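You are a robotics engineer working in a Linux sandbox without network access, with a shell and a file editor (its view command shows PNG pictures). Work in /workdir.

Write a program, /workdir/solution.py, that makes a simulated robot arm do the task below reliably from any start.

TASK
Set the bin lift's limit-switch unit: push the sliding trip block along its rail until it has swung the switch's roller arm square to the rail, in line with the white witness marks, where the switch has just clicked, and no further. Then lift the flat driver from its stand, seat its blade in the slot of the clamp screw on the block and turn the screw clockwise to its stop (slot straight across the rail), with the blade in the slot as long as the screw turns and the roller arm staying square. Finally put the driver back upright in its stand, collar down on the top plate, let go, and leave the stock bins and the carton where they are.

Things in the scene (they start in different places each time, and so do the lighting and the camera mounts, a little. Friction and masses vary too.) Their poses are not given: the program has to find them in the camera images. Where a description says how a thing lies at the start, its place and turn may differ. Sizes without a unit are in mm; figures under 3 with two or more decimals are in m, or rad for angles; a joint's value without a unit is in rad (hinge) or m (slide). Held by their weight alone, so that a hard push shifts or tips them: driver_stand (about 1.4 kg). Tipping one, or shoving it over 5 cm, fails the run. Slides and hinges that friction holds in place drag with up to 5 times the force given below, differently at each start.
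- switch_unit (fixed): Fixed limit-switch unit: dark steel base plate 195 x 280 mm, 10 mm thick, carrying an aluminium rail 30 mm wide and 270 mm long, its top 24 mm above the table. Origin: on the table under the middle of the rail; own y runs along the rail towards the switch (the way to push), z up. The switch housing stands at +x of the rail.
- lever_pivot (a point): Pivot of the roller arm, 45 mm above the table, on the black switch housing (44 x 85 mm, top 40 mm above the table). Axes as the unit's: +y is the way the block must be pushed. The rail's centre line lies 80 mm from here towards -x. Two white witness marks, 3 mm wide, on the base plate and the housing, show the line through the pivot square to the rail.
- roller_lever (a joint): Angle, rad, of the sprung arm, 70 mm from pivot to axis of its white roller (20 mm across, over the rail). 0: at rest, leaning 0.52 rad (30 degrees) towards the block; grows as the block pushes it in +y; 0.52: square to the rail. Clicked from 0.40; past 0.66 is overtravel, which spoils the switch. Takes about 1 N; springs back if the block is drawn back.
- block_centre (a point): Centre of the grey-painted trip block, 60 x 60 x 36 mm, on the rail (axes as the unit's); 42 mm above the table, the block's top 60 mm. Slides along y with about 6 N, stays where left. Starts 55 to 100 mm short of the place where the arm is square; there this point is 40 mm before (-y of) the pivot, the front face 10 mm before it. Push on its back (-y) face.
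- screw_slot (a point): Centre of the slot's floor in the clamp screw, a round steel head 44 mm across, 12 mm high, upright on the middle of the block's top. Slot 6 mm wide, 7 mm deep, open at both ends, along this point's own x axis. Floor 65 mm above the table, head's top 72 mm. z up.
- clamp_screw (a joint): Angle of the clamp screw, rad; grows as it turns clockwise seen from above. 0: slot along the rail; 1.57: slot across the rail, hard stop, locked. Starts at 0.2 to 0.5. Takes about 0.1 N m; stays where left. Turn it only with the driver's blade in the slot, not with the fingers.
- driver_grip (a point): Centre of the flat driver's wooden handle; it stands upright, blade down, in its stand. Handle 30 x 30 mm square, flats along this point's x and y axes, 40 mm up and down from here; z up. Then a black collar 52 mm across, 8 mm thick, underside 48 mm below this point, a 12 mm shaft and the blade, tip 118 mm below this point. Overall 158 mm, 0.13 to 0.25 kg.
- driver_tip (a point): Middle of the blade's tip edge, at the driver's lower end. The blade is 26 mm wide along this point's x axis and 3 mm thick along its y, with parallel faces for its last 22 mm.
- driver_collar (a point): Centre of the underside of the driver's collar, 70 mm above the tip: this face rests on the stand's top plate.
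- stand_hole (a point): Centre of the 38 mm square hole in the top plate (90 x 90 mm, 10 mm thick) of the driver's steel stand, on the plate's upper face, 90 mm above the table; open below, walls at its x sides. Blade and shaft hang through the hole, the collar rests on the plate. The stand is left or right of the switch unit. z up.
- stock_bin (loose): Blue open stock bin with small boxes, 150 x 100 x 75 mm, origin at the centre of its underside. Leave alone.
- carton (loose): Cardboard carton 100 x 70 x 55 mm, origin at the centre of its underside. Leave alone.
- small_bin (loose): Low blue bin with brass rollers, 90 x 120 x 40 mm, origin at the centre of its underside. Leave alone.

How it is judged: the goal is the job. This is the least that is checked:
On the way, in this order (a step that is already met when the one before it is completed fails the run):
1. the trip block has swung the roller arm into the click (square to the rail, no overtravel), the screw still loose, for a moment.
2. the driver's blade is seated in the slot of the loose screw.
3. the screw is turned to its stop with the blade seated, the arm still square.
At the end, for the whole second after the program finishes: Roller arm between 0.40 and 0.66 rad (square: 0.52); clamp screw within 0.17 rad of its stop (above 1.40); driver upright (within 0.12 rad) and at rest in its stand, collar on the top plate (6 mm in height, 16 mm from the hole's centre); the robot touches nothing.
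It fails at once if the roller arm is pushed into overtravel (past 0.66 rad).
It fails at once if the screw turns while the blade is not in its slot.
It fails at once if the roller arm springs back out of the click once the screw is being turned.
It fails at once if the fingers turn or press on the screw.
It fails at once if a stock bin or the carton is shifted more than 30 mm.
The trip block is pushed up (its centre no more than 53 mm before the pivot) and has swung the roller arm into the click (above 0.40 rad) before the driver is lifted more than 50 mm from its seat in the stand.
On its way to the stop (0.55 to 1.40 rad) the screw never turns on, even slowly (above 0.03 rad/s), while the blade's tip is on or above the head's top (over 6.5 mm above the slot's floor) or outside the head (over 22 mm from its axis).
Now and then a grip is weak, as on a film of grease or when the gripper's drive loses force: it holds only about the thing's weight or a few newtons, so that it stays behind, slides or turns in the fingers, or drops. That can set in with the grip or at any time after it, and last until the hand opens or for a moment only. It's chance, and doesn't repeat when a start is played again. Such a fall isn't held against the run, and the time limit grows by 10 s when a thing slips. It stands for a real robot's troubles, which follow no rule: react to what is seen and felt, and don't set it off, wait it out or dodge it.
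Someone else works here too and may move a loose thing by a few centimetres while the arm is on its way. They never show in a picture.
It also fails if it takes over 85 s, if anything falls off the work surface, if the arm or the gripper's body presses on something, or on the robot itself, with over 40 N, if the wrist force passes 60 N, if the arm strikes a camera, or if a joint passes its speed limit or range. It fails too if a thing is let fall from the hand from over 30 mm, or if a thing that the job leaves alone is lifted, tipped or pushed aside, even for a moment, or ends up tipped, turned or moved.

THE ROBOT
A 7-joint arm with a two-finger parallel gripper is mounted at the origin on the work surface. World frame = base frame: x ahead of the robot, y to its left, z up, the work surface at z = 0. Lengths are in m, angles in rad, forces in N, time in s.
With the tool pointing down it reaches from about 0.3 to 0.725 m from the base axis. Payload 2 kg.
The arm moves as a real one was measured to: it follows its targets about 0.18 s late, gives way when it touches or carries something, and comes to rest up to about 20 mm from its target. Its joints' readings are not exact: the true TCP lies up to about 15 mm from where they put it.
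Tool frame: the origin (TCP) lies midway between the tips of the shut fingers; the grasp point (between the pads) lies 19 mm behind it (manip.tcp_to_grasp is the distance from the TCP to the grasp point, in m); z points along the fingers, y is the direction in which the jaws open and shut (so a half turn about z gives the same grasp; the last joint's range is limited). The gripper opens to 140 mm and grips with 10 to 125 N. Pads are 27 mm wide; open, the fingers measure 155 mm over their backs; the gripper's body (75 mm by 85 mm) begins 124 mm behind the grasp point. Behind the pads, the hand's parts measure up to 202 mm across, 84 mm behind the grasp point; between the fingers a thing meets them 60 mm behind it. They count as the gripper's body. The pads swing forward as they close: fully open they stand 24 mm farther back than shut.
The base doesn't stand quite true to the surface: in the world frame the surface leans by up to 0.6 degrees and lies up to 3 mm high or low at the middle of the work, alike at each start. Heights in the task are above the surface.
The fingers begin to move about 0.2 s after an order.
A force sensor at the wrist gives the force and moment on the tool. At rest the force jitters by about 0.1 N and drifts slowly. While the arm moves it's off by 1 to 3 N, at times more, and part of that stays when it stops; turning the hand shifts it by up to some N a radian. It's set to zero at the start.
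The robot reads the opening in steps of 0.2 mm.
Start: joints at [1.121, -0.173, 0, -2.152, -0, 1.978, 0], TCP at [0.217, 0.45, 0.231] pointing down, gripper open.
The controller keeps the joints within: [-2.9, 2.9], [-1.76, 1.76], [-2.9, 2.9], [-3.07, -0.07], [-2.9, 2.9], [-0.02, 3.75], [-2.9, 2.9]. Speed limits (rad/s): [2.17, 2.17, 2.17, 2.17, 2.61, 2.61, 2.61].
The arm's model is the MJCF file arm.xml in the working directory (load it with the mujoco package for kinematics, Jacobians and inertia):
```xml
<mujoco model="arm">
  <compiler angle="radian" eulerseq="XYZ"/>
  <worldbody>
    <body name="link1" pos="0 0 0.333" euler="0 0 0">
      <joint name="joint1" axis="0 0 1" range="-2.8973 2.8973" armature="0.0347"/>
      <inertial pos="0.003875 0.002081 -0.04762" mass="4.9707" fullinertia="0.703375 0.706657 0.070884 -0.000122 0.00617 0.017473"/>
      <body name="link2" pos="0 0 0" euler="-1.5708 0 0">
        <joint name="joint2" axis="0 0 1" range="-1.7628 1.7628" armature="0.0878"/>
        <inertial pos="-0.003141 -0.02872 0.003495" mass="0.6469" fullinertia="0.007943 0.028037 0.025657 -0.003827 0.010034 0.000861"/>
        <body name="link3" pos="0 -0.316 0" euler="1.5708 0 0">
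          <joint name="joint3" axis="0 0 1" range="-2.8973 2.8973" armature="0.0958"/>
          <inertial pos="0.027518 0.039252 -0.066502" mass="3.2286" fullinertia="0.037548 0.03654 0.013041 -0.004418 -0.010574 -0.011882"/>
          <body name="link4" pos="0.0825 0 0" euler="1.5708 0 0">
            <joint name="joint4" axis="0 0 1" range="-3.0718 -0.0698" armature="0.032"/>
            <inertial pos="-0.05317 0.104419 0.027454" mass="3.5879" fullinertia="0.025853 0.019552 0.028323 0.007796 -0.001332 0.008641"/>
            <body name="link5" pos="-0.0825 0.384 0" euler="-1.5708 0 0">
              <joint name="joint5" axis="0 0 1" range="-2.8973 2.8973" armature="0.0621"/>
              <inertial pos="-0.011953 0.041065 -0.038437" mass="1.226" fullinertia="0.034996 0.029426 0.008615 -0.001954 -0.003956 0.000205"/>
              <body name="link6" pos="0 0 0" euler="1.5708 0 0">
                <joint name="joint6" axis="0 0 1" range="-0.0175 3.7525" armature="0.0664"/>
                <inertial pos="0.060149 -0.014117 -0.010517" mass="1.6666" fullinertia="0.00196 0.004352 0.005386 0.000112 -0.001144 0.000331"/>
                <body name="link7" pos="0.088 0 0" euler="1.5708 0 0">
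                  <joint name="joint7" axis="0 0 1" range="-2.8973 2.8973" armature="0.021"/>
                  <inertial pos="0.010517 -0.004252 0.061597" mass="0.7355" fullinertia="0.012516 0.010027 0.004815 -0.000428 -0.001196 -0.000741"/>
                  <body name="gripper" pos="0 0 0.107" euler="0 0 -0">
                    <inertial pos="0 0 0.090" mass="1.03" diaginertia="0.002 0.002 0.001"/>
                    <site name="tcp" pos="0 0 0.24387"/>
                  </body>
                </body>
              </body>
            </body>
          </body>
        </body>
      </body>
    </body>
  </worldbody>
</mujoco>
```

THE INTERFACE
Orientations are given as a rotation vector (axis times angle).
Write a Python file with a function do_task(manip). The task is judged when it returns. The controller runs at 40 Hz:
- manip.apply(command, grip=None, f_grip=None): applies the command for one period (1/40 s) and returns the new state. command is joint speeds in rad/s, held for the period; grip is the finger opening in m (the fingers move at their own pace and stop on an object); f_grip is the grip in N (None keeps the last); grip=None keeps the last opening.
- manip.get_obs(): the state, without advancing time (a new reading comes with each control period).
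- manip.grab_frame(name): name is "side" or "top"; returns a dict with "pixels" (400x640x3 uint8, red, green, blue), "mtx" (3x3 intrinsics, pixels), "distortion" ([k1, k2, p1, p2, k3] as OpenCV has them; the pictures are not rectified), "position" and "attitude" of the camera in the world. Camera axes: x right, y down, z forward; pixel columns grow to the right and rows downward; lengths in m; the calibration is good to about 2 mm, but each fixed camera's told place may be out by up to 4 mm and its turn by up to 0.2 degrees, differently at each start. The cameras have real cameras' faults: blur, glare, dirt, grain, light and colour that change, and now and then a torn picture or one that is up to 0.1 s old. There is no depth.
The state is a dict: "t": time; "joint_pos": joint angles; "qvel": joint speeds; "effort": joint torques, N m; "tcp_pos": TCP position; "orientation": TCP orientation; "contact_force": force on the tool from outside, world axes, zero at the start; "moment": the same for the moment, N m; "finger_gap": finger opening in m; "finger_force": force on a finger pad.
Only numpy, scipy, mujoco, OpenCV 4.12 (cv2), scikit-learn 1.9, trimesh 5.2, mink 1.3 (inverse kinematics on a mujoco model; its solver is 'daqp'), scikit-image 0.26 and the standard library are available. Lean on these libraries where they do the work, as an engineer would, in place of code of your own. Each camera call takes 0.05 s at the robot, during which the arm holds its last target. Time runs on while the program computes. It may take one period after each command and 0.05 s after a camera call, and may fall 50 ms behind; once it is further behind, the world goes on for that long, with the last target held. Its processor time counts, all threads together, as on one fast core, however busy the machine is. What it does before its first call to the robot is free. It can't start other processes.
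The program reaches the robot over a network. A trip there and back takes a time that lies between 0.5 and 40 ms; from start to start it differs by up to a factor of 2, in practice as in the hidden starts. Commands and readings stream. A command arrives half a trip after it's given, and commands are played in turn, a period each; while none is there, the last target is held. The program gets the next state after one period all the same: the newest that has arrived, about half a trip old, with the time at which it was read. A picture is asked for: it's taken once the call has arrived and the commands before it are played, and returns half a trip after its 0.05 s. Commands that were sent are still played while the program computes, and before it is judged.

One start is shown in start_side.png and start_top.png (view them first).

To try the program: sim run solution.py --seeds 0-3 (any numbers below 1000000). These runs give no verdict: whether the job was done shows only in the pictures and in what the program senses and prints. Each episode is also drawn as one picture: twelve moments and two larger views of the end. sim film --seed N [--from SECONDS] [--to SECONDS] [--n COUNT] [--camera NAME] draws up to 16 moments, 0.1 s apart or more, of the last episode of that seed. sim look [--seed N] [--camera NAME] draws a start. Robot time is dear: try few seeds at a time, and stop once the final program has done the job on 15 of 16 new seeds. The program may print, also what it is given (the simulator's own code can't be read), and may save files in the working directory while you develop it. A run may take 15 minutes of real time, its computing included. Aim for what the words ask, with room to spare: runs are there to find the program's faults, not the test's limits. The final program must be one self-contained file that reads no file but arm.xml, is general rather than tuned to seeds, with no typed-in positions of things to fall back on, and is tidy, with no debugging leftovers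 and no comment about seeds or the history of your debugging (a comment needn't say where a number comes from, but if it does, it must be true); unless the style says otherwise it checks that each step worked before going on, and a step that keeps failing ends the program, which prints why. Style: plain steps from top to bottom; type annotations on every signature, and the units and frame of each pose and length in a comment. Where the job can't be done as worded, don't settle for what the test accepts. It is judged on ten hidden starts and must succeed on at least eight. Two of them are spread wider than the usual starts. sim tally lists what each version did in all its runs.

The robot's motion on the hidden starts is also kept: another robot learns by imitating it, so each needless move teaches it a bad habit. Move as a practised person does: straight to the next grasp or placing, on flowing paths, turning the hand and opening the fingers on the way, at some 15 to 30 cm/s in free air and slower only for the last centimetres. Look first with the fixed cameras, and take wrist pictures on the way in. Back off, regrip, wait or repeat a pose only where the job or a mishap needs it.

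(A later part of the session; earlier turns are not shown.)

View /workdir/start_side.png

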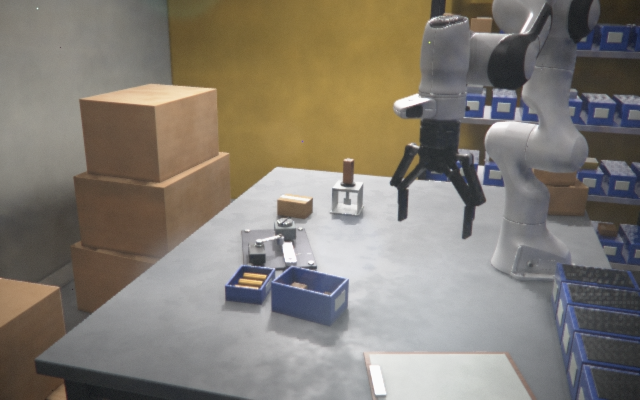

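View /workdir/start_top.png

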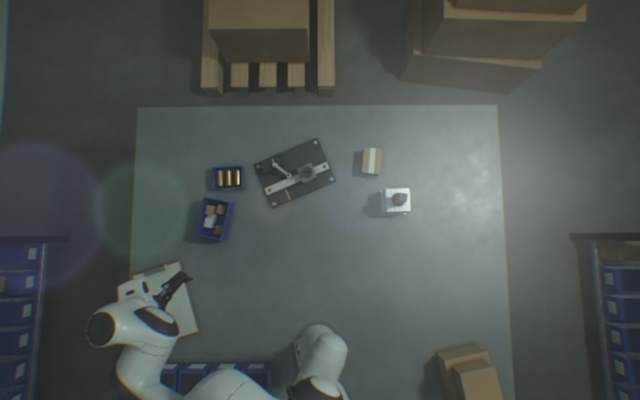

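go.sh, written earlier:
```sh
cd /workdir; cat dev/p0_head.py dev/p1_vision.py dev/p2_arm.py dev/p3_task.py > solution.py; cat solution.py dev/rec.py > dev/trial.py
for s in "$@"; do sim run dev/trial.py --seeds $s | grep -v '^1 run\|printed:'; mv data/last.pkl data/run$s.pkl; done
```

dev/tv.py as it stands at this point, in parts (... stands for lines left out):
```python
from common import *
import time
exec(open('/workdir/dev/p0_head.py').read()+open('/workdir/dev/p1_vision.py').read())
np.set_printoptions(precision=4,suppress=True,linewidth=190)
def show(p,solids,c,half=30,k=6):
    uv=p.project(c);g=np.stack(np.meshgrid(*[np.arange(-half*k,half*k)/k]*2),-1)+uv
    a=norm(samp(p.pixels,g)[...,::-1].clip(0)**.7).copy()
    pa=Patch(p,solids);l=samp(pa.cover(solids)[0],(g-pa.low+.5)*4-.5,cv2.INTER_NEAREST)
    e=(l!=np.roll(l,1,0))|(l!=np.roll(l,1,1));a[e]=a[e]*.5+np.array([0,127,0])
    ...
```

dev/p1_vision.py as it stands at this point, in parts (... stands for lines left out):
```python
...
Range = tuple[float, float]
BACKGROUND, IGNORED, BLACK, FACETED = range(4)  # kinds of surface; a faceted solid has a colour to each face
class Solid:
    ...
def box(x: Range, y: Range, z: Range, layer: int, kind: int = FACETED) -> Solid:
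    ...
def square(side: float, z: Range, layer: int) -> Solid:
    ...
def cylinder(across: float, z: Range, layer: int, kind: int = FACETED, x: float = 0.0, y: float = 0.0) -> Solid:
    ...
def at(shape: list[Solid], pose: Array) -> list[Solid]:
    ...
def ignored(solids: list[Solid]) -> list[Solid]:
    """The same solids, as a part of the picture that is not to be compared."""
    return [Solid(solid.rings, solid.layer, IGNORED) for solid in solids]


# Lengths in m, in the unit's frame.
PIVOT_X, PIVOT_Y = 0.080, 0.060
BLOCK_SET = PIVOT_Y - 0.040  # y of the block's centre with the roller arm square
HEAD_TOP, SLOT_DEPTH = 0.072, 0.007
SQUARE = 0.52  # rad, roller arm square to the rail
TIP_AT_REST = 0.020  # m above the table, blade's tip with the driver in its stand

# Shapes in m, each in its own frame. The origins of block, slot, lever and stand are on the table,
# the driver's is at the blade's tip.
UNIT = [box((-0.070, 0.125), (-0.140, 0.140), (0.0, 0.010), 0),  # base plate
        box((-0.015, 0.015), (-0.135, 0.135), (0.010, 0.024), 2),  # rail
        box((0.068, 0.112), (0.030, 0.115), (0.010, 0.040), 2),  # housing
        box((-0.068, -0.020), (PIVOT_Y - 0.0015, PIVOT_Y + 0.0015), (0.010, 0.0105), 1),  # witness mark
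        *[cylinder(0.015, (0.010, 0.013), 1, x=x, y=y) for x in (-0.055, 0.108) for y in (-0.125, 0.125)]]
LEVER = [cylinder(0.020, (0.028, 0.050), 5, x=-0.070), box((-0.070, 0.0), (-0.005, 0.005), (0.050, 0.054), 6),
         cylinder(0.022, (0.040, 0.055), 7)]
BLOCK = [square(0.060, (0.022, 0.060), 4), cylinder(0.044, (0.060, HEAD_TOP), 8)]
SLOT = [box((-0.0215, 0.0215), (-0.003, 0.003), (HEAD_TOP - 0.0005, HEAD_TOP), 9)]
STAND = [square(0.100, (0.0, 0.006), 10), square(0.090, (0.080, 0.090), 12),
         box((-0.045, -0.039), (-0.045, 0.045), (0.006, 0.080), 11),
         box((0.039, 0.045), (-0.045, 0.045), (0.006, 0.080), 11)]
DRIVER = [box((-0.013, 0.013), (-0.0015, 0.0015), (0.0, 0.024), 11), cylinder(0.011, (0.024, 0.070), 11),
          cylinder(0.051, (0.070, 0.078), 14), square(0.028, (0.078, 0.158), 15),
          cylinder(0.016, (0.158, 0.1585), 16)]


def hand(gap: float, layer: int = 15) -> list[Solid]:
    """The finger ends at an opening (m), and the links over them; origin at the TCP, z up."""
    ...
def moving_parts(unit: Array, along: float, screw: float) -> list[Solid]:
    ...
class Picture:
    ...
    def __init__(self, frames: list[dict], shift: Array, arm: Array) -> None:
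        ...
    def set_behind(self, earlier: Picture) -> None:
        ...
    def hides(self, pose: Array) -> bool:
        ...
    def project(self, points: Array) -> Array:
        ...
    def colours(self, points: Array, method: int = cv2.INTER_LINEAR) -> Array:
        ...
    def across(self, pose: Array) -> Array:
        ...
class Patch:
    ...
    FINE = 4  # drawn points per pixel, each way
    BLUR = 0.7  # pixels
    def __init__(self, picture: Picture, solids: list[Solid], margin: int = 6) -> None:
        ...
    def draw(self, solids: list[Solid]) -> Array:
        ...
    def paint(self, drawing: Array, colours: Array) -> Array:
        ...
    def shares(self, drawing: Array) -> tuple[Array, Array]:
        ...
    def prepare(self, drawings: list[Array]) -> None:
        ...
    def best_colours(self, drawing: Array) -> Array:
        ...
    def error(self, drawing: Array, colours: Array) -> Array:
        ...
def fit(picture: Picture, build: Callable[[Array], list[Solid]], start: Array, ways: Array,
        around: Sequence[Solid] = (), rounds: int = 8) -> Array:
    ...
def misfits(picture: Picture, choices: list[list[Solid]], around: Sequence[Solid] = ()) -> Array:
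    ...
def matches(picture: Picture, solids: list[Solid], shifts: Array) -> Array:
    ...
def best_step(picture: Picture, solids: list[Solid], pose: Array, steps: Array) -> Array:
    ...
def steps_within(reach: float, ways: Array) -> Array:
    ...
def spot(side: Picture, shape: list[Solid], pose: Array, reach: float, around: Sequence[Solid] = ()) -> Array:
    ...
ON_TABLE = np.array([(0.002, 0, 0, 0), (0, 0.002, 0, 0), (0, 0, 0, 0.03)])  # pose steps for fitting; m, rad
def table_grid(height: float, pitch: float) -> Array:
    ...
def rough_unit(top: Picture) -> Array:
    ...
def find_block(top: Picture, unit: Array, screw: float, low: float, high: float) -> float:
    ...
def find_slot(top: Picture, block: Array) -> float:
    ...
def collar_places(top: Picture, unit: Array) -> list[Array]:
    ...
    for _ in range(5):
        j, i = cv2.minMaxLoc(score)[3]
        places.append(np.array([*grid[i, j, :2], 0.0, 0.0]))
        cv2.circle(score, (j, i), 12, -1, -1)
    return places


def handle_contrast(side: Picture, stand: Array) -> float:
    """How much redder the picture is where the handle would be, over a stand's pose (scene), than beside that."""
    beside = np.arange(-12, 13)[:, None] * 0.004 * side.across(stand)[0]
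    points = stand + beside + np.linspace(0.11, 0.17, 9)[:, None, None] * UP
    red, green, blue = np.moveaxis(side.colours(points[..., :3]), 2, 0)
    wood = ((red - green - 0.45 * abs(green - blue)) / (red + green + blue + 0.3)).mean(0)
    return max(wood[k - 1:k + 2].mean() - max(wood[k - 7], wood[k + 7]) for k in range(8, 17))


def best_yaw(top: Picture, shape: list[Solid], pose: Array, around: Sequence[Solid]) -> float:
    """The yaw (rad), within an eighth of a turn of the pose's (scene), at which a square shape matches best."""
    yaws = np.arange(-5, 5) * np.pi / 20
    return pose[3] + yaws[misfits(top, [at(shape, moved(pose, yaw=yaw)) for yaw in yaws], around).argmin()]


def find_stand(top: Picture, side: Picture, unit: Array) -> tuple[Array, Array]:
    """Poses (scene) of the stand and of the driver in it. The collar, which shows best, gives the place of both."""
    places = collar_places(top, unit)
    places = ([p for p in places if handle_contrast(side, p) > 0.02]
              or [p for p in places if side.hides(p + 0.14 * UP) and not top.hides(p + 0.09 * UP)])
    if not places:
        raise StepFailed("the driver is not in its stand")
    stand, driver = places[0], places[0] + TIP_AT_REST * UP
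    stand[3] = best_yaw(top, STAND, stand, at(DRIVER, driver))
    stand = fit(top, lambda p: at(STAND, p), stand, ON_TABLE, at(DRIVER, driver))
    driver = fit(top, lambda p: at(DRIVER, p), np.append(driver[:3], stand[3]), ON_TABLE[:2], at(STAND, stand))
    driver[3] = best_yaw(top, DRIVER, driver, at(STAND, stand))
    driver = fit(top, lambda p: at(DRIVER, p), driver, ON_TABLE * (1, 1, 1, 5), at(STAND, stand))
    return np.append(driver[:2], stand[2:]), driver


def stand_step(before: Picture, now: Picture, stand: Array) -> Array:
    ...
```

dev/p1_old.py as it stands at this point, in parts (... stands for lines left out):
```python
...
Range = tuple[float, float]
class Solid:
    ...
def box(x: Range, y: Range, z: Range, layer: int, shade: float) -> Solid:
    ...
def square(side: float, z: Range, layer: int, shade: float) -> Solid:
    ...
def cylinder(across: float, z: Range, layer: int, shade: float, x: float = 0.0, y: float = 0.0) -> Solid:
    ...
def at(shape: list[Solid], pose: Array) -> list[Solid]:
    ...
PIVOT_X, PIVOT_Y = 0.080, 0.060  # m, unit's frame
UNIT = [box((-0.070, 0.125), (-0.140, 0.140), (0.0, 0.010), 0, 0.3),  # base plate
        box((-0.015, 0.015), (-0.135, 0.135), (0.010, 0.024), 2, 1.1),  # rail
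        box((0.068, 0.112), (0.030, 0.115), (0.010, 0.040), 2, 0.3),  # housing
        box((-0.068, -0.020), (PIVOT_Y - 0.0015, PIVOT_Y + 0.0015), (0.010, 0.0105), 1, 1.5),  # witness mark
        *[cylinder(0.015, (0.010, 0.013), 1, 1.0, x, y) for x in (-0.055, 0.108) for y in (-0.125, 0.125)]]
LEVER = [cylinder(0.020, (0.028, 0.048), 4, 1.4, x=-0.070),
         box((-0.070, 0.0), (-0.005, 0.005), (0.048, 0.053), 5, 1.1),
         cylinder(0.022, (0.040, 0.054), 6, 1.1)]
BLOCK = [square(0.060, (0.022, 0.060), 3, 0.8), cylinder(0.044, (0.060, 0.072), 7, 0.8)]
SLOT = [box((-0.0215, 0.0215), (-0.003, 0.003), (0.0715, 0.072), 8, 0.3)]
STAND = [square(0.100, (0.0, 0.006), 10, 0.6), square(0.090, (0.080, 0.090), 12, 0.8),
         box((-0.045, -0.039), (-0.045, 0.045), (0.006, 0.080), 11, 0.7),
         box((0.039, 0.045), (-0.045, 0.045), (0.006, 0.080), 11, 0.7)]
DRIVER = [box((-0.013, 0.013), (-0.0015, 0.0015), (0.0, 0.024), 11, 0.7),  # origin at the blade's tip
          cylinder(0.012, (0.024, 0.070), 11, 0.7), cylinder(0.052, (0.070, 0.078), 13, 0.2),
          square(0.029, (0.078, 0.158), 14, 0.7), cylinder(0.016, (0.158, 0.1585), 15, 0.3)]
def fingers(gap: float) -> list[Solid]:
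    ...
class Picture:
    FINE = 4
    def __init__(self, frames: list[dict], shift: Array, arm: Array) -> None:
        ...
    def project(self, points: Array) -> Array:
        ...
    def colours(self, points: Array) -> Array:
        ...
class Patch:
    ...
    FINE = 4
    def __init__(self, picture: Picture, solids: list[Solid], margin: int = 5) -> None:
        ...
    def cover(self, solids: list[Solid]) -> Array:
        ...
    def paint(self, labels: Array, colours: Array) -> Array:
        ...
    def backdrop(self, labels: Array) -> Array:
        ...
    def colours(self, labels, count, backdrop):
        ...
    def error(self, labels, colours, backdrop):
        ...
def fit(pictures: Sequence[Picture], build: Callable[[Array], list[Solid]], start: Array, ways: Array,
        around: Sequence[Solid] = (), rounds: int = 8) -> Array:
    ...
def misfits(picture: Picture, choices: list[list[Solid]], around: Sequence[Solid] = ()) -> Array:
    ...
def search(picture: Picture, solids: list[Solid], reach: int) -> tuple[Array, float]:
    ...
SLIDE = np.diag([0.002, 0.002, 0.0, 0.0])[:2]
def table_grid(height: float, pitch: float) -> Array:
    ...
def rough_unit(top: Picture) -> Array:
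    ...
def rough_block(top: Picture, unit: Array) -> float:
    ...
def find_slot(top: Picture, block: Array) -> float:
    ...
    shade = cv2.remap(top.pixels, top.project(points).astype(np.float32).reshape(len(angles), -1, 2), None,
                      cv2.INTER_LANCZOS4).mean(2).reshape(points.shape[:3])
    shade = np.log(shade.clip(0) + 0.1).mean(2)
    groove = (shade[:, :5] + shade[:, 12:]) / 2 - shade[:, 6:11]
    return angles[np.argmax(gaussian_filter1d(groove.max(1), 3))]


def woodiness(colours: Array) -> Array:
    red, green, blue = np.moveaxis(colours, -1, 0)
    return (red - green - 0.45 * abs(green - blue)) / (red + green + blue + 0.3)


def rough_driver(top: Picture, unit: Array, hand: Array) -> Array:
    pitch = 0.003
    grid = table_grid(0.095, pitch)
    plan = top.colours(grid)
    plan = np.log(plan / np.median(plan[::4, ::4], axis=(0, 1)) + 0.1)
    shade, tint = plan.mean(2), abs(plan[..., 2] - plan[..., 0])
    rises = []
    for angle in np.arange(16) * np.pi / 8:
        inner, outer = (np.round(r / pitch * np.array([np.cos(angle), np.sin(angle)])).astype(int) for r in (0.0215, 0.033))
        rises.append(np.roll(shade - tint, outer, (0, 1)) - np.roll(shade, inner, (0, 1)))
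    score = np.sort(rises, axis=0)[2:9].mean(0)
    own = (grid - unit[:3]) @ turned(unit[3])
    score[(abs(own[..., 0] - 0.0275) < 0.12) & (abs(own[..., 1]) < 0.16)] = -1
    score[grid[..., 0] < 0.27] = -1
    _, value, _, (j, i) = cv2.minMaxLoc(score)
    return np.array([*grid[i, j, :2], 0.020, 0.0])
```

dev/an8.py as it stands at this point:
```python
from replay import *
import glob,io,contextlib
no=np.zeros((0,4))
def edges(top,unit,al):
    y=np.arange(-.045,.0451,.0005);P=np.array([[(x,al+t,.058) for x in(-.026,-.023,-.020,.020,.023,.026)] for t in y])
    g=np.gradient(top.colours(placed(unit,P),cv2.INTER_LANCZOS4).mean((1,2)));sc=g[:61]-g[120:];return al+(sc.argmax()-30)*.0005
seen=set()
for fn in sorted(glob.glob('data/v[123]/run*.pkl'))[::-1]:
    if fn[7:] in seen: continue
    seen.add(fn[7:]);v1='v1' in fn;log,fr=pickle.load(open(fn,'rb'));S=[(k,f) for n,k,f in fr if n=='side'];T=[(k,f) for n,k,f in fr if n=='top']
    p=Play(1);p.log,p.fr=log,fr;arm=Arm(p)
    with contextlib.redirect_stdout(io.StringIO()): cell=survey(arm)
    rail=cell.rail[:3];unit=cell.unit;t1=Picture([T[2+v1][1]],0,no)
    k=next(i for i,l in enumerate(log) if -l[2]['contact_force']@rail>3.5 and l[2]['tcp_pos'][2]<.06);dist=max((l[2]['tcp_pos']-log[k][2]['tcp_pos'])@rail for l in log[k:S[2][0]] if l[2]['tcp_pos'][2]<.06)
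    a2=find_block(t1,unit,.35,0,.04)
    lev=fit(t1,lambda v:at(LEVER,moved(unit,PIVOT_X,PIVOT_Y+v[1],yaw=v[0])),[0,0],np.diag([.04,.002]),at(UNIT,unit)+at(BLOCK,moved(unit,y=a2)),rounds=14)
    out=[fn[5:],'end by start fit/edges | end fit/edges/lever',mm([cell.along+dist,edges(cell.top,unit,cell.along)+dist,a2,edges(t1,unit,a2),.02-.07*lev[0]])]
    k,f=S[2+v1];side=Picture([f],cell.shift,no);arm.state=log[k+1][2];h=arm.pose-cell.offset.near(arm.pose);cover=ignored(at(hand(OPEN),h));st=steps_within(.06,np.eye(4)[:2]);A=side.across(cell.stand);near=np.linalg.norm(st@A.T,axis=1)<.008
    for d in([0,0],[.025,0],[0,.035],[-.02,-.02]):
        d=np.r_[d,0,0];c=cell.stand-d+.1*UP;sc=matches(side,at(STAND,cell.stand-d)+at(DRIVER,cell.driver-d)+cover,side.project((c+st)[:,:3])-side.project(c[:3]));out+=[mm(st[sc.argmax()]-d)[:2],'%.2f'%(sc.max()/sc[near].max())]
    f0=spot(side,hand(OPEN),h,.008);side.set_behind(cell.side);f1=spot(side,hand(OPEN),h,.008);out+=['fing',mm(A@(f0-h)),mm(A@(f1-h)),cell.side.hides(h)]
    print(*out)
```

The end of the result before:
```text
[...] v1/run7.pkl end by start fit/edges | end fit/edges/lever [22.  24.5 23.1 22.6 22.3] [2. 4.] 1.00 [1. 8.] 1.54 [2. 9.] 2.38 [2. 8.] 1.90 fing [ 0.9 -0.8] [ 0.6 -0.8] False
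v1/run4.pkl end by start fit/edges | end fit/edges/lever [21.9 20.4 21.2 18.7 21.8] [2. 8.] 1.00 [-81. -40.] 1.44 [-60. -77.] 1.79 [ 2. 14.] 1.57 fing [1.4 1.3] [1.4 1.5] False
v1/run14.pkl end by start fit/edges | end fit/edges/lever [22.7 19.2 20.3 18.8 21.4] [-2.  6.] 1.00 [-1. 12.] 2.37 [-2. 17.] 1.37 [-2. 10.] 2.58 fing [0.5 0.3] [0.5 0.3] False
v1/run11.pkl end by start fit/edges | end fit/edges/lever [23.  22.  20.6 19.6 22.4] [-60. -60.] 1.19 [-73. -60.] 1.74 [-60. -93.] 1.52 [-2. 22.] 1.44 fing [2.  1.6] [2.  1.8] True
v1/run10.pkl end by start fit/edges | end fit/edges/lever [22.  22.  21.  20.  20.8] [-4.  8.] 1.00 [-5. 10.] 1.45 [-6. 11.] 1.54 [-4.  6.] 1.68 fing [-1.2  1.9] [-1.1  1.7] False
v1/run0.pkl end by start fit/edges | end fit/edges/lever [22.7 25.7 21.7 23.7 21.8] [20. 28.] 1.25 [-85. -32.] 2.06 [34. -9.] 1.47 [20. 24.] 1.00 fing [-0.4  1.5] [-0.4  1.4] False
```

```bash
cd /workdir; python - <<'E'
s=open('dev/p1_vision.py').read()
i=s.index("def handle_contrast");j=s.index("def best_yaw")
s=s[:i]+'''def woodiness(colours: Array) -> Array:
    """How reddish brown colours are: about 0.08 for the handle, 0 or less for grey, yellow and blue."""
    red, green, blue = np.moveaxis(colours, -1, 0)
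    return (red - green - 0.45 * abs(green - blue)) / (red + green + blue + 0.3)


def shows_handle(side: Picture, stand: Array) -> bool:
    """Whether an upright handle is seen over a stand's pose (scene), give or take 16 mm."""
    beside = np.arange(-12, 13)[:, None] * 0.004 * side.across(stand)[0]
    points = stand + beside + np.linspace(0.11, 0.17, 9)[:, None, None] * UP
    wood = woodiness(side.colours(points[..., :3])).mean(0)
    return max(wood[k - 1:k + 2].mean() - max(wood[k - 7], wood[k + 7]) for k in range(8, 17)) > 0.018


def handle_step(side: Picture, driver: Array) -> Array:
    """Pose step along the table (scene) from where the driver is thought to hang to where its handle is seen."""
    handle = at([HANDLE], driver)
    patch, wide = Patch(side, handle, 4), Patch(side, handle, 50)
    wood = woodiness(wide.pixels)
    match = cv2.matchTemplate(np.maximum(wood, np.median(wood)), patch.paint(patch.draw(handle), np.arange(256) > 0),
                              cv2.TM_CCOEFF_NORMED)
    steps, middle = steps_within(0.06, np.eye(4)[:2]), driver + 0.118 * UP
    places = side.project((middle + steps)[:, :3]) - side.project(middle[:3]) + patch.low - wide.low
    return steps[cv2.remap(match, places[None].astype(np.float32), None, cv2.INTER_CUBIC).argmax()]


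'''+s[j:]
s=s.replace("handle_contrast(side, p) > 0.02","shows_handle(side, p)")
i=s.index("DRIVER = [");j=s.index("\n\ndef hand(")
s=s[:i]+'''HANDLE = square(0.028, (0.078, 0.158), 15)
DRIVER = [box((-0.013, 0.013), (-0.0015, 0.0015), (0.0, 0.024), 11), cylinder(0.011, (0.024, 0.070), 11),
          cylinder(0.051, (0.070, 0.078), 14), HANDLE, cylinder(0.016, (0.158, 0.1585), 16)]
'''+s[j:]
open('dev/p1_vision.py','w').write(s)
s=open('dev/an8.py').read()
i=s.index("    rail=cell.rail")
s=s[:i]+'''    k,f=S[2+v1];side=Picture([f],cell.shift,no);A=side.across(cell.driver+.12*UP);out=[fn[5:],cell.stand[1].round(2)]
    for d in([0,0],[.025,0],[0,.035],[-.02,-.03]):
        d=np.r_[d,0,0];out+=[mm(handle_step(side,cell.driver-d)-d)[:2]]
    st=handle_step(side,cell.driver);out+=['uv',mm(A@st)]
    for s0 in (0*st,st@A.T@A):
        dr=fit(side,lambda p:at(DRIVER,p),cell.driver+s0,np.vstack([.002*A,(0,0,0,.15)]),at(STAND,cell.stand+s0));out+=[mm(A@(dr-cell.driver)),dr[3].round(2)]
    print(*out,cell.driver[3].round(2))
'''
open('dev/an9.py','w').write(s)
E
python dev/an9.py
```

```text
v3/run24.pkl 0.32 [0. 8.] [-1. 10.] [0. 9.] [0. 8.] uv [-1.9  2.9] [-1.4  2.3] -0.56 [-1.6  2.5] -0.54 -0.59
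v3/run23.pkl 0.38 [-4.  8.] [-3.  6.] [-4.  9.] [-4.  8.] uv [1.1 3.5] [1.4 3.1] -0.04 [1.5 3.2] -0.05 -0.03
v3/run22.pkl -0.43 [ 6. -6.] [ 5. -2.] [ 4. -1.] [ 6. -6.] uv [-5.1 -1.7] [-3.7 -2.2] 0.16 [-3.7 -2.2] 0.15 -0.05
v3/run21.pkl -0.27 [ 4. -4.] [3. 0.] [ 4. -3.] [ 4. -4.] uv [-3.5 -1.2] [-3.  -0.8] -0.5 [-3.1 -0.6] -0.49 -0.47
v3/run12.pkl 0.43 [-2.  8.] [-3. 10.] [-2.  9.] [-2.  8.] uv [-0.5  3.3] [-0.2  3.6] -0.15 [-0.3  3.7] -0.12 -0.03
v3/run1.pkl 0.37 [-2.  8.] [-1.  6.] [-2.  9.] [-2.  6.] uv [0.6 3.2] [-0.   2.9] -0.36 [-0.1  2.9] -0.36 -0.35
v2/run20.pkl -0.43 [-2. -8.] [-3. -4.] [-2. -7.] [-4. -4.] uv [ 3.1 -1.9] [ 2.7 -1.9] 0.54 [ 2.6 -1.7] 0.56 0.49
v2/run15.pkl -0.4 [ 2. -2.] [ 3. -2.] [ 2. -1.] [2. 0.] uv [-1.7 -0.6] [-1.7  0.3] -0.08 [-1.7  0.1] -0.08 -0.05
v1/run9.pkl -0.26 [ 4. -2.] [3. 2.] [ 4. -1.] [ 4. -2.] uv [-3.6 -0.7] [-3.6 -2.3] 0.11 [-3.6 -2.4] 0.12 0.07
v1/run7.pkl 0.23 [ 2. 10.] [3. 8.] [ 2. 11.] [ 2. 10.] uv [-3.9  3.4] [-3.   2.5] 0.56 [-3.   2.4] 0.57 0.69
v1/run4.pkl 0.46 [-6. 12.] [-7. 12.] [-6. 13.] [-6. 10.] uv [2.3 5.5] [-0.   3.7] 0.16 [0.1 3.8] 0.13 0.25
v1/run14.pkl -0.23 [2. 4.] [1. 8.] [2. 5.] [2. 4.] uv [-2.8  1. ] [-2.3  2.3] 0.02 [-2.3  2.3] 0.03 -0.12
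v1/run11.pkl -0.44 [-2. -2.] [-3.  0.] [-2. -1.] [-2. -4.] uv [ 2.2 -0.5] [ 1.3 -0.4] -0.12 [ 1.3 -0.4] -0.11 -0.21
v1/run10.pkl 0.46 [-6. 12.] [-5. 10.] [-6. 11.] [-6. 12.] uv [3.6 5.5] [3.1 5.2] -0.08 [3.1 5. ] -0.08 0.04
v1/run0.pkl 0.37 [-6. 10.] [-5.  8.] [-6. 11.] [-6. 12.] uv [2.9 4.2] [1.2 2.5] 0.48 [1.  2.7] 0.49 0.48
```

```bash
cd /workdir && cat dev/p0_head.py dev/p1_vision.py
```

```bash
cd /workdir && cat dev/p2_arm.py
```

```bash
cd /workdir && cat -n dev/p3_task.py; cat dev/rec.py dev/go.sh dev/lg.py
```

```text
"""Set the limit-switch unit: push the trip block, lock its screw with the driver, put the driver back.

Units are m, rad, N and s throughout; picture coordinates are in pixels.

Frames (z is up in the first three):
  scene  the robot's base frame as the top camera shows it, with z = 0 on the table
  base   the robot's base frame as the joint readings give it; base = scene + an offset
         of some millimetres, which is measured during the job
  own    a thing's own frame, as the task describes it
  tool   origin at the TCP, z along the fingers, jaws moving along y
A pose is (x, y, z, yaw) of an upright thing, or of the hand pointing down.
"""
from __future__ import annotations

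from collections import deque
from dataclasses import dataclass
from typing import Any, Callable, Sequence

import cv2
import mink
import mujoco
import numpy as np
from scipy.ndimage import gaussian_filter1d
from scipy.spatial.transform import Rotation

cv2.setNumThreads(1)

Array = np.ndarray
UP = np.array([0.0, 0.0, 1.0, 0.0])  # pose step of 1 m upwards


class StepFailed(Exception):
    """A step of the job did not work and cannot be put right."""


class Mishap(Exception):
    """Something went wrong that calls for a fresh look and another try."""


def turned(yaw: float) -> Array:
    """Rotation matrix for yaw (rad) about z."""
    c, s = np.cos(yaw), np.sin(yaw)
    return np.array([[c, -s, 0.0], [s, c, 0.0], [0.0, 0.0, 1.0]])


def placed(pose: Array, points: Array) -> Array:
    """Points (m) in a thing's own frame, in the frame in which its pose is given."""
    return points @ turned(pose[3]).T + pose[:3]


def moved(pose: Array, x: float = 0.0, y: float = 0.0, z: float = 0.0, yaw: float = 0.0) -> Array:
    """The pose after a step (m, rad) along its own axes."""
    return np.append(placed(pose, np.array([x, y, z])), pose[3] + yaw)


def nearest(angle: float, to: float, period: float = np.pi) -> float:
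    """The angle (rad) plus the whole number of periods that brings it nearest to another."""
    return angle + period * round((to - angle) / period)


# ---------------------------------------------------------------- shapes

Range = tuple[float, float]
BACKGROUND, IGNORED, BLACK, FACETED = range(4)  # kinds of surface; a faceted solid has a colour to each face


@dataclass
class Solid:
    """A convex prism. Solids of a higher layer are drawn over those of a lower one."""
    rings: Array  # (2, n, 3): corners of the bottom and of the top face, anticlockwise from above; m
    layer: int
    kind: int


def box(x: Range, y: Range, z: Range, layer: int, kind: int = FACETED) -> Solid:
    """A box over the given ranges (m, own frame)."""
    ring = [(x[0], y[0]), (x[1], y[0]), (x[1], y[1]), (x[0], y[1])]
    return Solid(np.array([[(*corner, height) for corner in ring] for height in z]), layer, kind)


def square(side: float, z: Range, layer: int) -> Solid:
    """A square prism about the own z axis (m)."""
    return box((-side / 2, side / 2), (-side / 2, side / 2), z, layer)


def cylinder(across: float, z: Range, layer: int, kind: int = FACETED, x: float = 0.0, y: float = 0.0) -> Solid:
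    """An upright cylinder with its axis at x, y (m, own frame)."""
    ring = [(x + across / 2 * np.cos(a), y + across / 2 * np.sin(a)) for a in np.arange(24) * np.pi / 12]
    return Solid(np.array([[(*corner, height) for corner in ring] for height in z]), layer, kind)


def at(shape: list[Solid], pose: Array) -> list[Solid]:
    """A shape (own frame) set down at a pose (scene)."""
    return [Solid(placed(pose, solid.rings), solid.layer, solid.kind) for solid in shape]


def ignored(solids: list[Solid]) -> list[Solid]:
    """The same solids, as a part of the picture that is not to be compared."""
    return [Solid(solid.rings, solid.layer, IGNORED) for solid in solids]


# Lengths in m, in the unit's frame.
PIVOT_X, PIVOT_Y = 0.080, 0.060
BLOCK_SET = PIVOT_Y - 0.040  # y of the block's centre with the roller arm square
HEAD_TOP, SLOT_DEPTH = 0.072, 0.007
SQUARE = 0.52  # rad, roller arm square to the rail
TIP_AT_REST = 0.020  # m above the table, blade's tip with the driver in its stand

# Shapes in m, each in its own frame. The origins of block, slot, lever and stand are on the table,
# the driver's is at the blade's tip.
UNIT = [box((-0.070, 0.125), (-0.140, 0.140), (0.0, 0.010), 0),  # base plate
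        box((-0.015, 0.015), (-0.135, 0.135), (0.010, 0.024), 2),  # rail
        box((0.068, 0.112), (0.030, 0.115), (0.010, 0.040), 2),  # housing
        box((-0.068, -0.020), (PIVOT_Y - 0.0015, PIVOT_Y + 0.0015), (0.010, 0.0105), 1),  # witness mark
        *[cylinder(0.015, (0.010, 0.013), 1, x=x, y=y) for x in (-0.055, 0.108) for y in (-0.125, 0.125)]]
LEVER = [cylinder(0.020, (0.028, 0.050), 5, x=-0.070), box((-0.070, 0.0), (-0.005, 0.005), (0.050, 0.054), 6),
         cylinder(0.022, (0.040, 0.055), 7)]
BLOCK = [square(0.060, (0.022, 0.060), 4), cylinder(0.044, (0.060, HEAD_TOP), 8)]
SLOT = [box((-0.0215, 0.0215), (-0.003, 0.003), (HEAD_TOP - 0.0005, HEAD_TOP), 9)]
STAND = [square(0.100, (0.0, 0.006), 10), square(0.090, (0.080, 0.090), 12),
         box((-0.045, -0.039), (-0.045, 0.045), (0.006, 0.080), 11),
         box((0.039, 0.045), (-0.045, 0.045), (0.006, 0.080), 11)]
HANDLE = square(0.028, (0.078, 0.158), 15)
DRIVER = [box((-0.013, 0.013), (-0.0015, 0.0015), (0.0, 0.024), 11), cylinder(0.011, (0.024, 0.070), 11),
          cylinder(0.051, (0.070, 0.078), 14), HANDLE, cylinder(0.016, (0.158, 0.1585), 16)]


def hand(gap: float, layer: int = 15) -> list[Solid]:
    """The finger ends at an opening (m), and the links over them; origin at the TCP, z up."""
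    back = 0.0999 - np.sqrt(0.1 ** 2 - (gap / 2 - 0.0048) ** 2)  # the pads swing back as they open
    parts = [(0.013, 0.0, 0.0066, 0.0005, 0.036, layer, BLACK), (0.013, 0.0, 0.012, 0.036, 0.066, layer, BLACK),
             (0.021, -0.012, 0.034, 0.066, 0.130, 17, IGNORED)]
    return [box((-half, half), tuple(sorted((side * (gap / 2 + inner), side * (gap / 2 + outer)))),
                (back + low, back + high), level, kind)
            for side in (-1, 1) for half, inner, outer, low, high, level, kind in parts]


def moving_parts(unit: Array, along: float, screw: float) -> list[Solid]:
    """Block, slot and roller arm (scene), for the block at y = along (m, unit's frame) and a screw angle (rad)."""
    lean = min(SQUARE, np.arcsin(np.clip((BLOCK_SET - along) / 0.070, -1, 1)))
    return (at(BLOCK, moved(unit, y=along)) + at(SLOT, moved(unit, y=along, yaw=np.pi / 2 - screw))
            + at(LEVER, moved(unit, PIVOT_X, PIVOT_Y, yaw=lean)))


# ---------------------------------------------------------------- matching shapes to pictures

class Picture:
    """A camera's picture, scaled to a mean brightness of 1, with the camera's model."""

    def __init__(self, frames: list[dict], shift: Array, arm: Array) -> None:
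        """shift (pixels) corrects the camera's told pose; arm holds balls (x, y, z, radius; m) round the arm."""
        frame = frames[0]
        self.pixels = np.mean([f["pixels"] for f in frames], axis=0, dtype=np.float32)
        self.pixels /= self.pixels[::8, ::8].mean()
        self.eye = np.asarray(frame["position"])  # m, scene
        self.axes = Rotation.from_rotvec(frame["attitude"]).as_matrix()
        self.focal = np.diag(frame["mtx"])[:2]
        self.centre = frame["mtx"][:2, 2] + shift
        self.radial = np.append(np.asarray(frame["distortion"])[[4, 1, 0]], 1.0)
        self.arm = arm
        self.behind = np.zeros_like(self.pixels)  # what lies behind the things looked for, if that is known

    def set_behind(self, earlier: Picture) -> None:
        """Take an earlier picture as the background, matched row by row to the present light."""
        gain = np.median((self.pixels[:, 160:480:4] + 0.05) / (earlier.pixels[:, 160:480:4] + 0.05), axis=1)
        self.behind = earlier.pixels * gaussian_filter1d(gain, 2, axis=0)[:, None]

    def hides(self, pose: Array) -> bool:
        """Whether the arm may be in front of a pose (scene)."""
        sight, balls = pose[:3] - self.eye, self.arm[:, :3] - self.eye
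        share = np.clip(balls @ sight / (sight @ sight), 0, 1)
        return bool((np.linalg.norm(balls - share[:, None] * sight, axis=1) < self.arm[:, 3]).any())

    def project(self, points: Array) -> Array:
        """Pixels of points (m, scene)."""
        seen = (points - self.eye) @ self.axes
        flat = seen[..., :2] / seen[..., 2:]
        return flat * np.polyval(self.radial, (flat ** 2).sum(-1, keepdims=True)) * self.focal + self.centre

    def colours(self, points: Array, method: int = cv2.INTER_LINEAR) -> Array:
        """Colours at a two-dimensional array of points (m, scene)."""
        return cv2.remap(self.pixels, self.project(points).astype(np.float32), None, method)

    def across(self, pose: Array) -> Array:
        """Two unit pose steps (scene) square to the line of sight to a pose: rightwards and downwards."""
        sight = pose[:3] - self.eye
        right = np.cross(sight, (0, 0, 1))
        ways = np.array([right, np.cross(sight, right)])
        return np.c_[ways / np.linalg.norm(ways, axis=1, keepdims=True), np.zeros(2)]


class Patch:
    """The part of a picture round some solids. Drawings are compared with it, in the colours that suit it best."""
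    FINE = 4  # drawn points per pixel, each way
    BLUR = 0.7  # pixels

    def __init__(self, picture: Picture, solids: list[Solid], margin: int = 6) -> None:
        self.picture = picture
        points = np.vstack([solid.rings.reshape(-1, 3) for solid in solids if solid.kind != IGNORED])
        corners = picture.project(points)
        size = np.array(picture.pixels.shape[1::-1])
        self.low = np.clip(corners.min(0).astype(int) - margin, 0, size - 8)
        high = np.clip(corners.max(0).astype(int) + margin + 2, self.low + 8, size)
        self.pixels = picture.pixels[self.low[1]:high[1], self.low[0]:high[0]]
        self.behind = picture.behind[self.low[1]:high[1], self.low[0]:high[0]]
        self.shape = self.pixels.shape[:2]
        self.index = np.arange(np.prod(self.shape)).reshape(self.shape).repeat(self.FINE, 0).repeat(self.FINE, 1)
        self.used = np.ones((*self.shape, 1), bool)
        self.backdrop = self.pixels

    def draw(self, solids: list[Solid]) -> Array:
        """A fine picture of the solids in which each surface has a number of its own."""
        corners = self.picture.project(np.concatenate([solid.rings for solid in solids], axis=1))
        corners = np.round(((corners - self.low + 0.5) * self.FINE - 0.5) * 16).astype(np.int32)
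        rings = np.split(corners, np.cumsum([solid.rings.shape[1] for solid in solids]), axis=1)
        order = [(s.layer, -np.hypot(*(s.rings[0].mean(0) - self.picture.eye)[:2]), i) for i, s in enumerate(solids)]
        drawing = np.zeros(self.index.shape, np.uint8)
        for *_, i in sorted(order):
            low, high = rings[i]
            if len(low) == 4:
                sides = [np.array([low[k], low[k - 1], high[k - 1], high[k]]) for k in range(4)]
            else:
                sides = [cv2.convexHull(np.vstack([low, high]))]
            for k, face in enumerate([*sides, high[::-1].copy()]):
                if cv2.contourArea(face, oriented=True) > 0:
                    number = FACETED + 5 * i + k if solids[i].kind == FACETED else solids[i].kind
                    cv2.fillConvexPoly(drawing, face, number, shift=4)
        return drawing

    def paint(self, drawing: Array, colours: Array) -> Array:
        """The drawing as the camera would show it, given a colour for each number."""
        fine = np.take(colours.astype(np.float32), drawing, axis=0)
        return cv2.GaussianBlur(cv2.resize(fine, self.shape[::-1], interpolation=cv2.INTER_AREA), (5, 5), self.BLUR)

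    def shares(self, drawing: Array) -> tuple[Array, Array]:
        """The numbers in a drawing, the background's first, and their share of each pixel."""
        numbers = np.flatnonzero(np.bincount(np.append(drawing, BACKGROUND)))
        rank = np.searchsorted(numbers, np.arange(256))[drawing]
        counts = np.bincount((self.index * len(numbers) + rank).ravel(), minlength=self.used.size * len(numbers))
        shares = counts.astype(np.float32).reshape(*self.shape, -1) / self.FINE ** 2
        return numbers, cv2.GaussianBlur(shares, (5, 5), self.BLUR).reshape(-1, len(numbers))

    def prepare(self, drawings: list[Array]) -> None:
        """Choose the pixels to compare, and fill in the background behind the drawings from beside them."""
        left_out = np.any([drawing == IGNORED for drawing in drawings], axis=0).astype(np.uint8)
        self.used = self.paint(left_out, np.arange(2))[..., None] < 0.1
        clear = self.paint(np.max(drawings, axis=0), np.arange(256) > 0)[..., None] < 0.003
        known = np.dstack([(self.pixels - self.behind) * clear, clear])
        spread = cv2.GaussianBlur(known, (0, 0), 1.5) + 1e-3 * cv2.blur(known, (21, 21))
        self.backdrop = np.where(clear, self.pixels, self.behind + spread[..., :3] / (spread[..., 3:] + 1e-7))

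    def best_colours(self, drawing: Array) -> Array:
        """Red, green, blue and transparency for each number, by least squares."""
        numbers, shares = self.shares(drawing)
        pixels = self.pixels.reshape(-1, 3)
        rest = pixels - shares[:, :1] * self.backdrop.reshape(-1, 3)
        faces = shares[:, 1:] * self.used.reshape(-1, 1)
        solid = (numbers[1:] - FACETED) // 5
        alike = solid[:, None] == solid
        usual = (alike @ (faces.T @ pixels) + 1e-3) / (alike @ faces.sum(0) + 1e-3)[:, None]
        colours = np.zeros((256, 4))
        colours[:, 3] = 1
        colours[numbers[1:], :3] = np.linalg.solve(faces.T @ faces + np.eye(len(solid)), faces.T @ rest + usual)
        colours[numbers[1:], 3] = 0
        return colours

    def error(self, drawing: Array, colours: Array) -> Array:
        """Picture less painted drawing."""
        painted = self.paint(drawing, colours)
        return (self.pixels - painted[..., :3] - painted[..., 3:] * self.backdrop) * self.used


def fit(picture: Picture, build: Callable[[Array], list[Solid]], start: Array, ways: Array,
        around: Sequence[Solid] = (), rounds: int = 8) -> Array:
    """Change values along ways (steps of under a pixel) until the solids built from them match the picture."""
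    values = np.array(start, float)
    patch = Patch(picture, build(values))
    for _ in range(rounds):
        drawing = patch.draw([*build(values), *around])
        patch.prepare([drawing])
        colours = patch.best_colours(drawing)
        error = patch.error(drawing, colours)
        weight = 1 / np.sqrt(1 + (error ** 2).sum(2, keepdims=True) / 0.4 ** 2)
        before, after = (np.array([patch.error(patch.draw([*build(values + half * way), *around]), colours)
                                   for way in ways]) for half in (-0.5, 0.5))
        slope = (weight * (before - after)).reshape(len(ways), -1)
        step = np.linalg.solve(slope @ slope.T + 0.01 * np.eye(len(ways)), slope @ (weight * error).ravel())
        values += np.clip(1.4 * step, -2, 2) @ ways
        if abs(step).max() < 0.04:
            break
    return values


def misfits(picture: Picture, choices: list[list[Solid]], around: Sequence[Solid] = ()) -> Array:
    """How badly each choice of solids (scene) matches the picture."""
    patch = Patch(picture, sum(choices, []))
    drawings = [patch.draw([*solids, *around]) for solids in choices]
    patch.prepare(drawings)
    errors = np.array([patch.error(drawing, patch.best_colours(drawing)) for drawing in drawings])
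    return np.log1p((errors ** 2).sum(3) / 0.3 ** 2).sum((1, 2))


def matches(picture: Picture, solids: list[Solid], shifts: Array) -> Array:
    """For each shift (pixels) of the solids, the share of the picture's variation there that their faces explain."""
    shifts = np.round(shifts).astype(int)
    patch, wide = Patch(picture, solids, 3), Patch(picture, solids, 3 + abs(shifts).max())
    drawing = patch.draw(solids)
    patch.prepare([drawing])
    shares = patch.shares(drawing)[1].reshape(*patch.shape, -1)
    near = ((cv2.dilate(1 - shares[..., 0], np.ones((5, 5))) > 0.2) & patch.used[..., 0]).astype(np.float32)
    faces = [face for face in np.moveaxis(shares, 2, 0) * near if face.sum() > 3]
    layers = list(cv2.split(wide.pixels))
    if wide.behind.any():
        layers.append(np.minimum(6 * np.linalg.norm(wide.pixels - wide.behind, axis=2), 1.5))
    explained, variation = 0.0, 1.0 + 0.01 * near.sum()
    for layer in layers:
        mean = cv2.matchTemplate(layer, near, cv2.TM_CCORR) / max(near.sum(), 1)
        variation = variation + cv2.matchTemplate(layer ** 2, near, cv2.TM_CCORR) - near.sum() * mean ** 2
        for face in faces:
            explained = explained + face.sum() * (cv2.matchTemplate(layer, face, cv2.TM_CCORR) / face.sum() - mean) ** 2
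    columns, rows = np.clip(shifts + patch.low - wide.low, 0, np.array(variation.shape[::-1]) - 1).T
    return (explained / variation)[rows, columns]


def best_step(picture: Picture, solids: list[Solid], pose: Array, steps: Array) -> Array:
    """The pose step (scene) after which solids that stand at a pose match best; short steps are preferred."""
    score = matches(picture, solids, picture.project((pose + steps)[:, :3]) - picture.project(pose[:3]))
    return steps[np.argmax(score * (1 - 2 * np.linalg.norm(steps, axis=1)))]


def steps_within(reach: float, ways: Array) -> Array:
    """A grid of pose steps, 2 mm apart, of up to reach (m) along two unit ways."""
    lengths = np.arange(-reach, reach + 0.001, 0.002)
    return np.dstack(np.meshgrid(lengths, lengths)).reshape(-1, 2) @ ways


def spot(side: Picture, shape: list[Solid], pose: Array, reach: float, around: Sequence[Solid] = ()) -> Array:
    """The pose (scene), shifted across the line of sight to where the shape is seen; reach (m) is searched."""
    ways = side.across(pose)
    if reach:
        pose = pose + best_step(side, at(shape, pose), pose, steps_within(reach, ways))
    return fit(side, lambda p: at(shape, p), pose, 0.002 * ways, around)


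# ---------------------------------------------------------------- finding things

ON_TABLE = np.array([(0.002, 0, 0, 0), (0, 0.002, 0, 0), (0, 0, 0, 0.03)])  # pose steps for fitting; m, rad


def table_grid(height: float, pitch: float) -> Array:
    """Points (m, scene) at a height, over all of the table ahead that the arm can reach."""
    x, y = np.meshgrid(np.arange(0.12, 0.94, pitch), np.arange(-0.70, 0.70, pitch), indexing="ij")
    return np.dstack([x, y, np.full(x.shape, height)])


def rough_unit(top: Picture) -> Array:
    """The switch unit's pose (scene), to some 5 mm: a dark plate with a bright rail."""
    pitch, half = 0.008, 22
    grid = table_grid(0.015, pitch / 2)
    plan = cv2.blur(np.log(top.colours(grid).mean(2) + 0.1), (3, 3))[::2, ::2]
    around = np.dstack(np.mgrid[-half:half + 1, -half:half + 1]) * pitch
    best, pose = 0.0, np.zeros(4)
    for yaw in np.arange(-np.pi, np.pi, 0.06):
        x, y = np.moveaxis(around @ turned(yaw)[:2, :2], 2, 0)
        plate = np.clip(np.minimum(0.0975 - abs(x - 0.0275), 0.140 - abs(y)) / pitch + 0.5, 0, 1)
        rail = np.clip(np.minimum(0.015 - abs(x), 0.135 - abs(y)) / pitch + 0.5, 0, 1)
        match = cv2.matchTemplate(plan, (1.3 * rail - plate).astype(np.float32), cv2.TM_CCOEFF_NORMED)
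        _, value, _, (j, i) = cv2.minMaxLoc(match)
        if value > best:
            best, pose = value, np.array([*grid[2 * (i + half), 2 * (j + half), :2], 0.0, yaw])
    if best < 0.35:
        raise StepFailed("the switch unit is not to be seen")
    return pose


def find_block(top: Picture, unit: Array, screw: float, low: float, high: float) -> float:
    """y of the block's centre (m, unit's frame), looked for from low to high."""
    places = np.arange(low, high, 0.004)
    along = places[misfits(top, [moving_parts(unit, y, screw) for y in places], at(UNIT, unit)).argmin()]
    return fit(top, lambda y: moving_parts(unit, y[0], screw), [along], np.array([[0.002]]), at(UNIT, unit))[0]


def find_slot(top: Picture, block: Array) -> float:
    """The screw's angle (rad): that of the darkest groove through the head of the block at a pose (scene)."""
    angles = np.arange(-0.2, 1.9, 0.01)
    heading = block[3] + np.pi / 2 - angles
    along = np.c_[np.cos(heading), np.sin(heading), 0 * heading][:, None, None]
    points = (block[:3] + (0, 0, HEAD_TOP - 0.002) + along * np.linspace(-0.019, 0.019, 15)[:, None]
              + np.cross((0, 0, 1), along) * np.linspace(-0.008, 0.008, 17)[:, None, None])
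    shade = top.colours(points.reshape(len(angles), -1, 3), cv2.INTER_LANCZOS4).mean(2)
    shade = np.log(shade.clip(0) + 0.1).reshape(points.shape[:3]).mean(2)
    groove = (shade[:, :5] + shade[:, 12:]) / 2 - shade[:, 6:11]
    return angles[np.argmax(gaussian_filter1d(groove.max(1), 3))]


def collar_places(top: Picture, unit: Array) -> list[Array]:
    """Likely places of the stand (poses, scene), best first: dark rings on a grey ground, away from the unit."""
    pitch = 0.003
    grid = table_grid(0.095, pitch)
    plan = top.colours(grid)
    plan = np.log(plan / np.median(plan[::4, ::4], axis=(0, 1)) + 0.1)
    shade = plan.mean(2)
    grey = shade - abs(plan[..., 2] - plan[..., 0])
    rises = []
    for angle in np.arange(16) * np.pi / 8:
        collar, plate = (np.round(radius / pitch * turned(angle)[:2, 0]).astype(int) for radius in (0.0215, 0.033))
        rises.append(np.roll(grey, plate, (0, 1)) - np.roll(shade, collar, (0, 1)))
    score = np.sort(rises, axis=0)[2:9].mean(0)
    own = (grid - unit[:3]) @ turned(unit[3])
    score[(abs(own[..., 0] - 0.0275) < 0.12) & (abs(own[..., 1]) < 0.16)] = -1
    places = []
    for _ in range(5):
        j, i = cv2.minMaxLoc(score)[3]
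        places.append(np.array([*grid[i, j, :2], 0.0, 0.0]))
        cv2.circle(score, (j, i), 12, -1, -1)
    return places


def woodiness(colours: Array) -> Array:
    """How reddish brown colours are: about 0.08 for the handle, 0 or less for grey, yellow and blue."""
    red, green, blue = np.moveaxis(colours, -1, 0)
    return (red - green - 0.45 * abs(green - blue)) / (red + green + blue + 0.3)


def shows_handle(side: Picture, stand: Array) -> bool:
    """Whether an upright handle is seen over a stand's pose (scene), give or take 16 mm."""
    beside = np.arange(-12, 13)[:, None] * 0.004 * side.across(stand)[0]
    points = stand + beside + np.linspace(0.11, 0.17, 9)[:, None, None] * UP
    wood = woodiness(side.colours(points[..., :3])).mean(0)
    return max(wood[k - 1:k + 2].mean() - max(wood[k - 7], wood[k + 7]) for k in range(8, 17)) > 0.018


def handle_step(side: Picture, driver: Array) -> Array:
    """Pose step along the table (scene) from where the driver is thought to hang to where its handle is seen."""
    handle = at([HANDLE], driver)
    patch, wide = Patch(side, handle, 4), Patch(side, handle, 50)
    wood = woodiness(wide.pixels)
    match = cv2.matchTemplate(np.maximum(wood, np.median(wood)), patch.paint(patch.draw(handle), np.arange(256) > 0),
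                              cv2.TM_CCOEFF_NORMED)
    steps, middle = steps_within(0.06, np.eye(4)[:2]), driver + 0.118 * UP
    places = side.project((middle + steps)[:, :3]) - side.project(middle[:3]) + patch.low - wide.low
    return steps[cv2.remap(match, places[None].astype(np.float32), None, cv2.INTER_CUBIC).argmax()]


def best_yaw(top: Picture, shape: list[Solid], pose: Array, around: Sequence[Solid]) -> float:
    """The yaw (rad), within an eighth of a turn of the pose's (scene), at which a square shape matches best."""
    yaws = np.arange(-5, 5) * np.pi / 20
    return pose[3] + yaws[misfits(top, [at(shape, moved(pose, yaw=yaw)) for yaw in yaws], around).argmin()]


def find_stand(top: Picture, side: Picture, unit: Array) -> tuple[Array, Array]:
    """Poses (scene) of the stand and of the driver in it. The collar, which shows best, gives the place of both."""
    places = collar_places(top, unit)
    places = ([p for p in places if shows_handle(side, p)]
              or [p for p in places if side.hides(p + 0.14 * UP) and not top.hides(p + 0.09 * UP)])
    if not places:
        raise StepFailed("the driver is not in its stand")
    stand, driver = places[0], places[0] + TIP_AT_REST * UP
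    stand[3] = best_yaw(top, STAND, stand, at(DRIVER, driver))
    stand = fit(top, lambda p: at(STAND, p), stand, ON_TABLE, at(DRIVER, driver))
    driver = fit(top, lambda p: at(DRIVER, p), np.append(driver[:3], stand[3]), ON_TABLE[:2], at(STAND, stand))
    driver[3] = best_yaw(top, DRIVER, driver, at(STAND, stand))
    driver = fit(top, lambda p: at(DRIVER, p), driver, ON_TABLE * (1, 1, 1, 5), at(STAND, stand))
    return np.append(driver[:2], stand[2:]), driver


def stand_step(before: Picture, now: Picture, stand: Array) -> Array:
    """Pose step (scene) by which the stand has been moved between two pictures from above; zero if it has not."""
    around = np.dstack([*np.mgrid[-52:53, -52:53] * 0.0025, np.full((105, 105), 0.09)])
    plans = [picture.colours(stand[:3] + around).mean(2) for picture in (before, now)]
    old, new = (cv2.GaussianBlur(plan, (0, 0), 1) - cv2.GaussianBlur(plan, (0, 0), 4) for plan in plans)
    rim = (abs(np.hypot(around[..., 0], around[..., 1]) - 0.055) < 0.015).astype(np.float32)
    match = cv2.matchTemplate(new, (old * rim)[24:-24, 24:-24], cv2.TM_CCORR) / ((old * rim) ** 2).sum()
    _, best, _, (j, i) = cv2.minMaxLoc(match)
    return np.array([i - 24, j - 24, 0, 0]) * 0.0025 * (best > max(0.3, 1.6 * match[23:26, 23:26].max()))
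```

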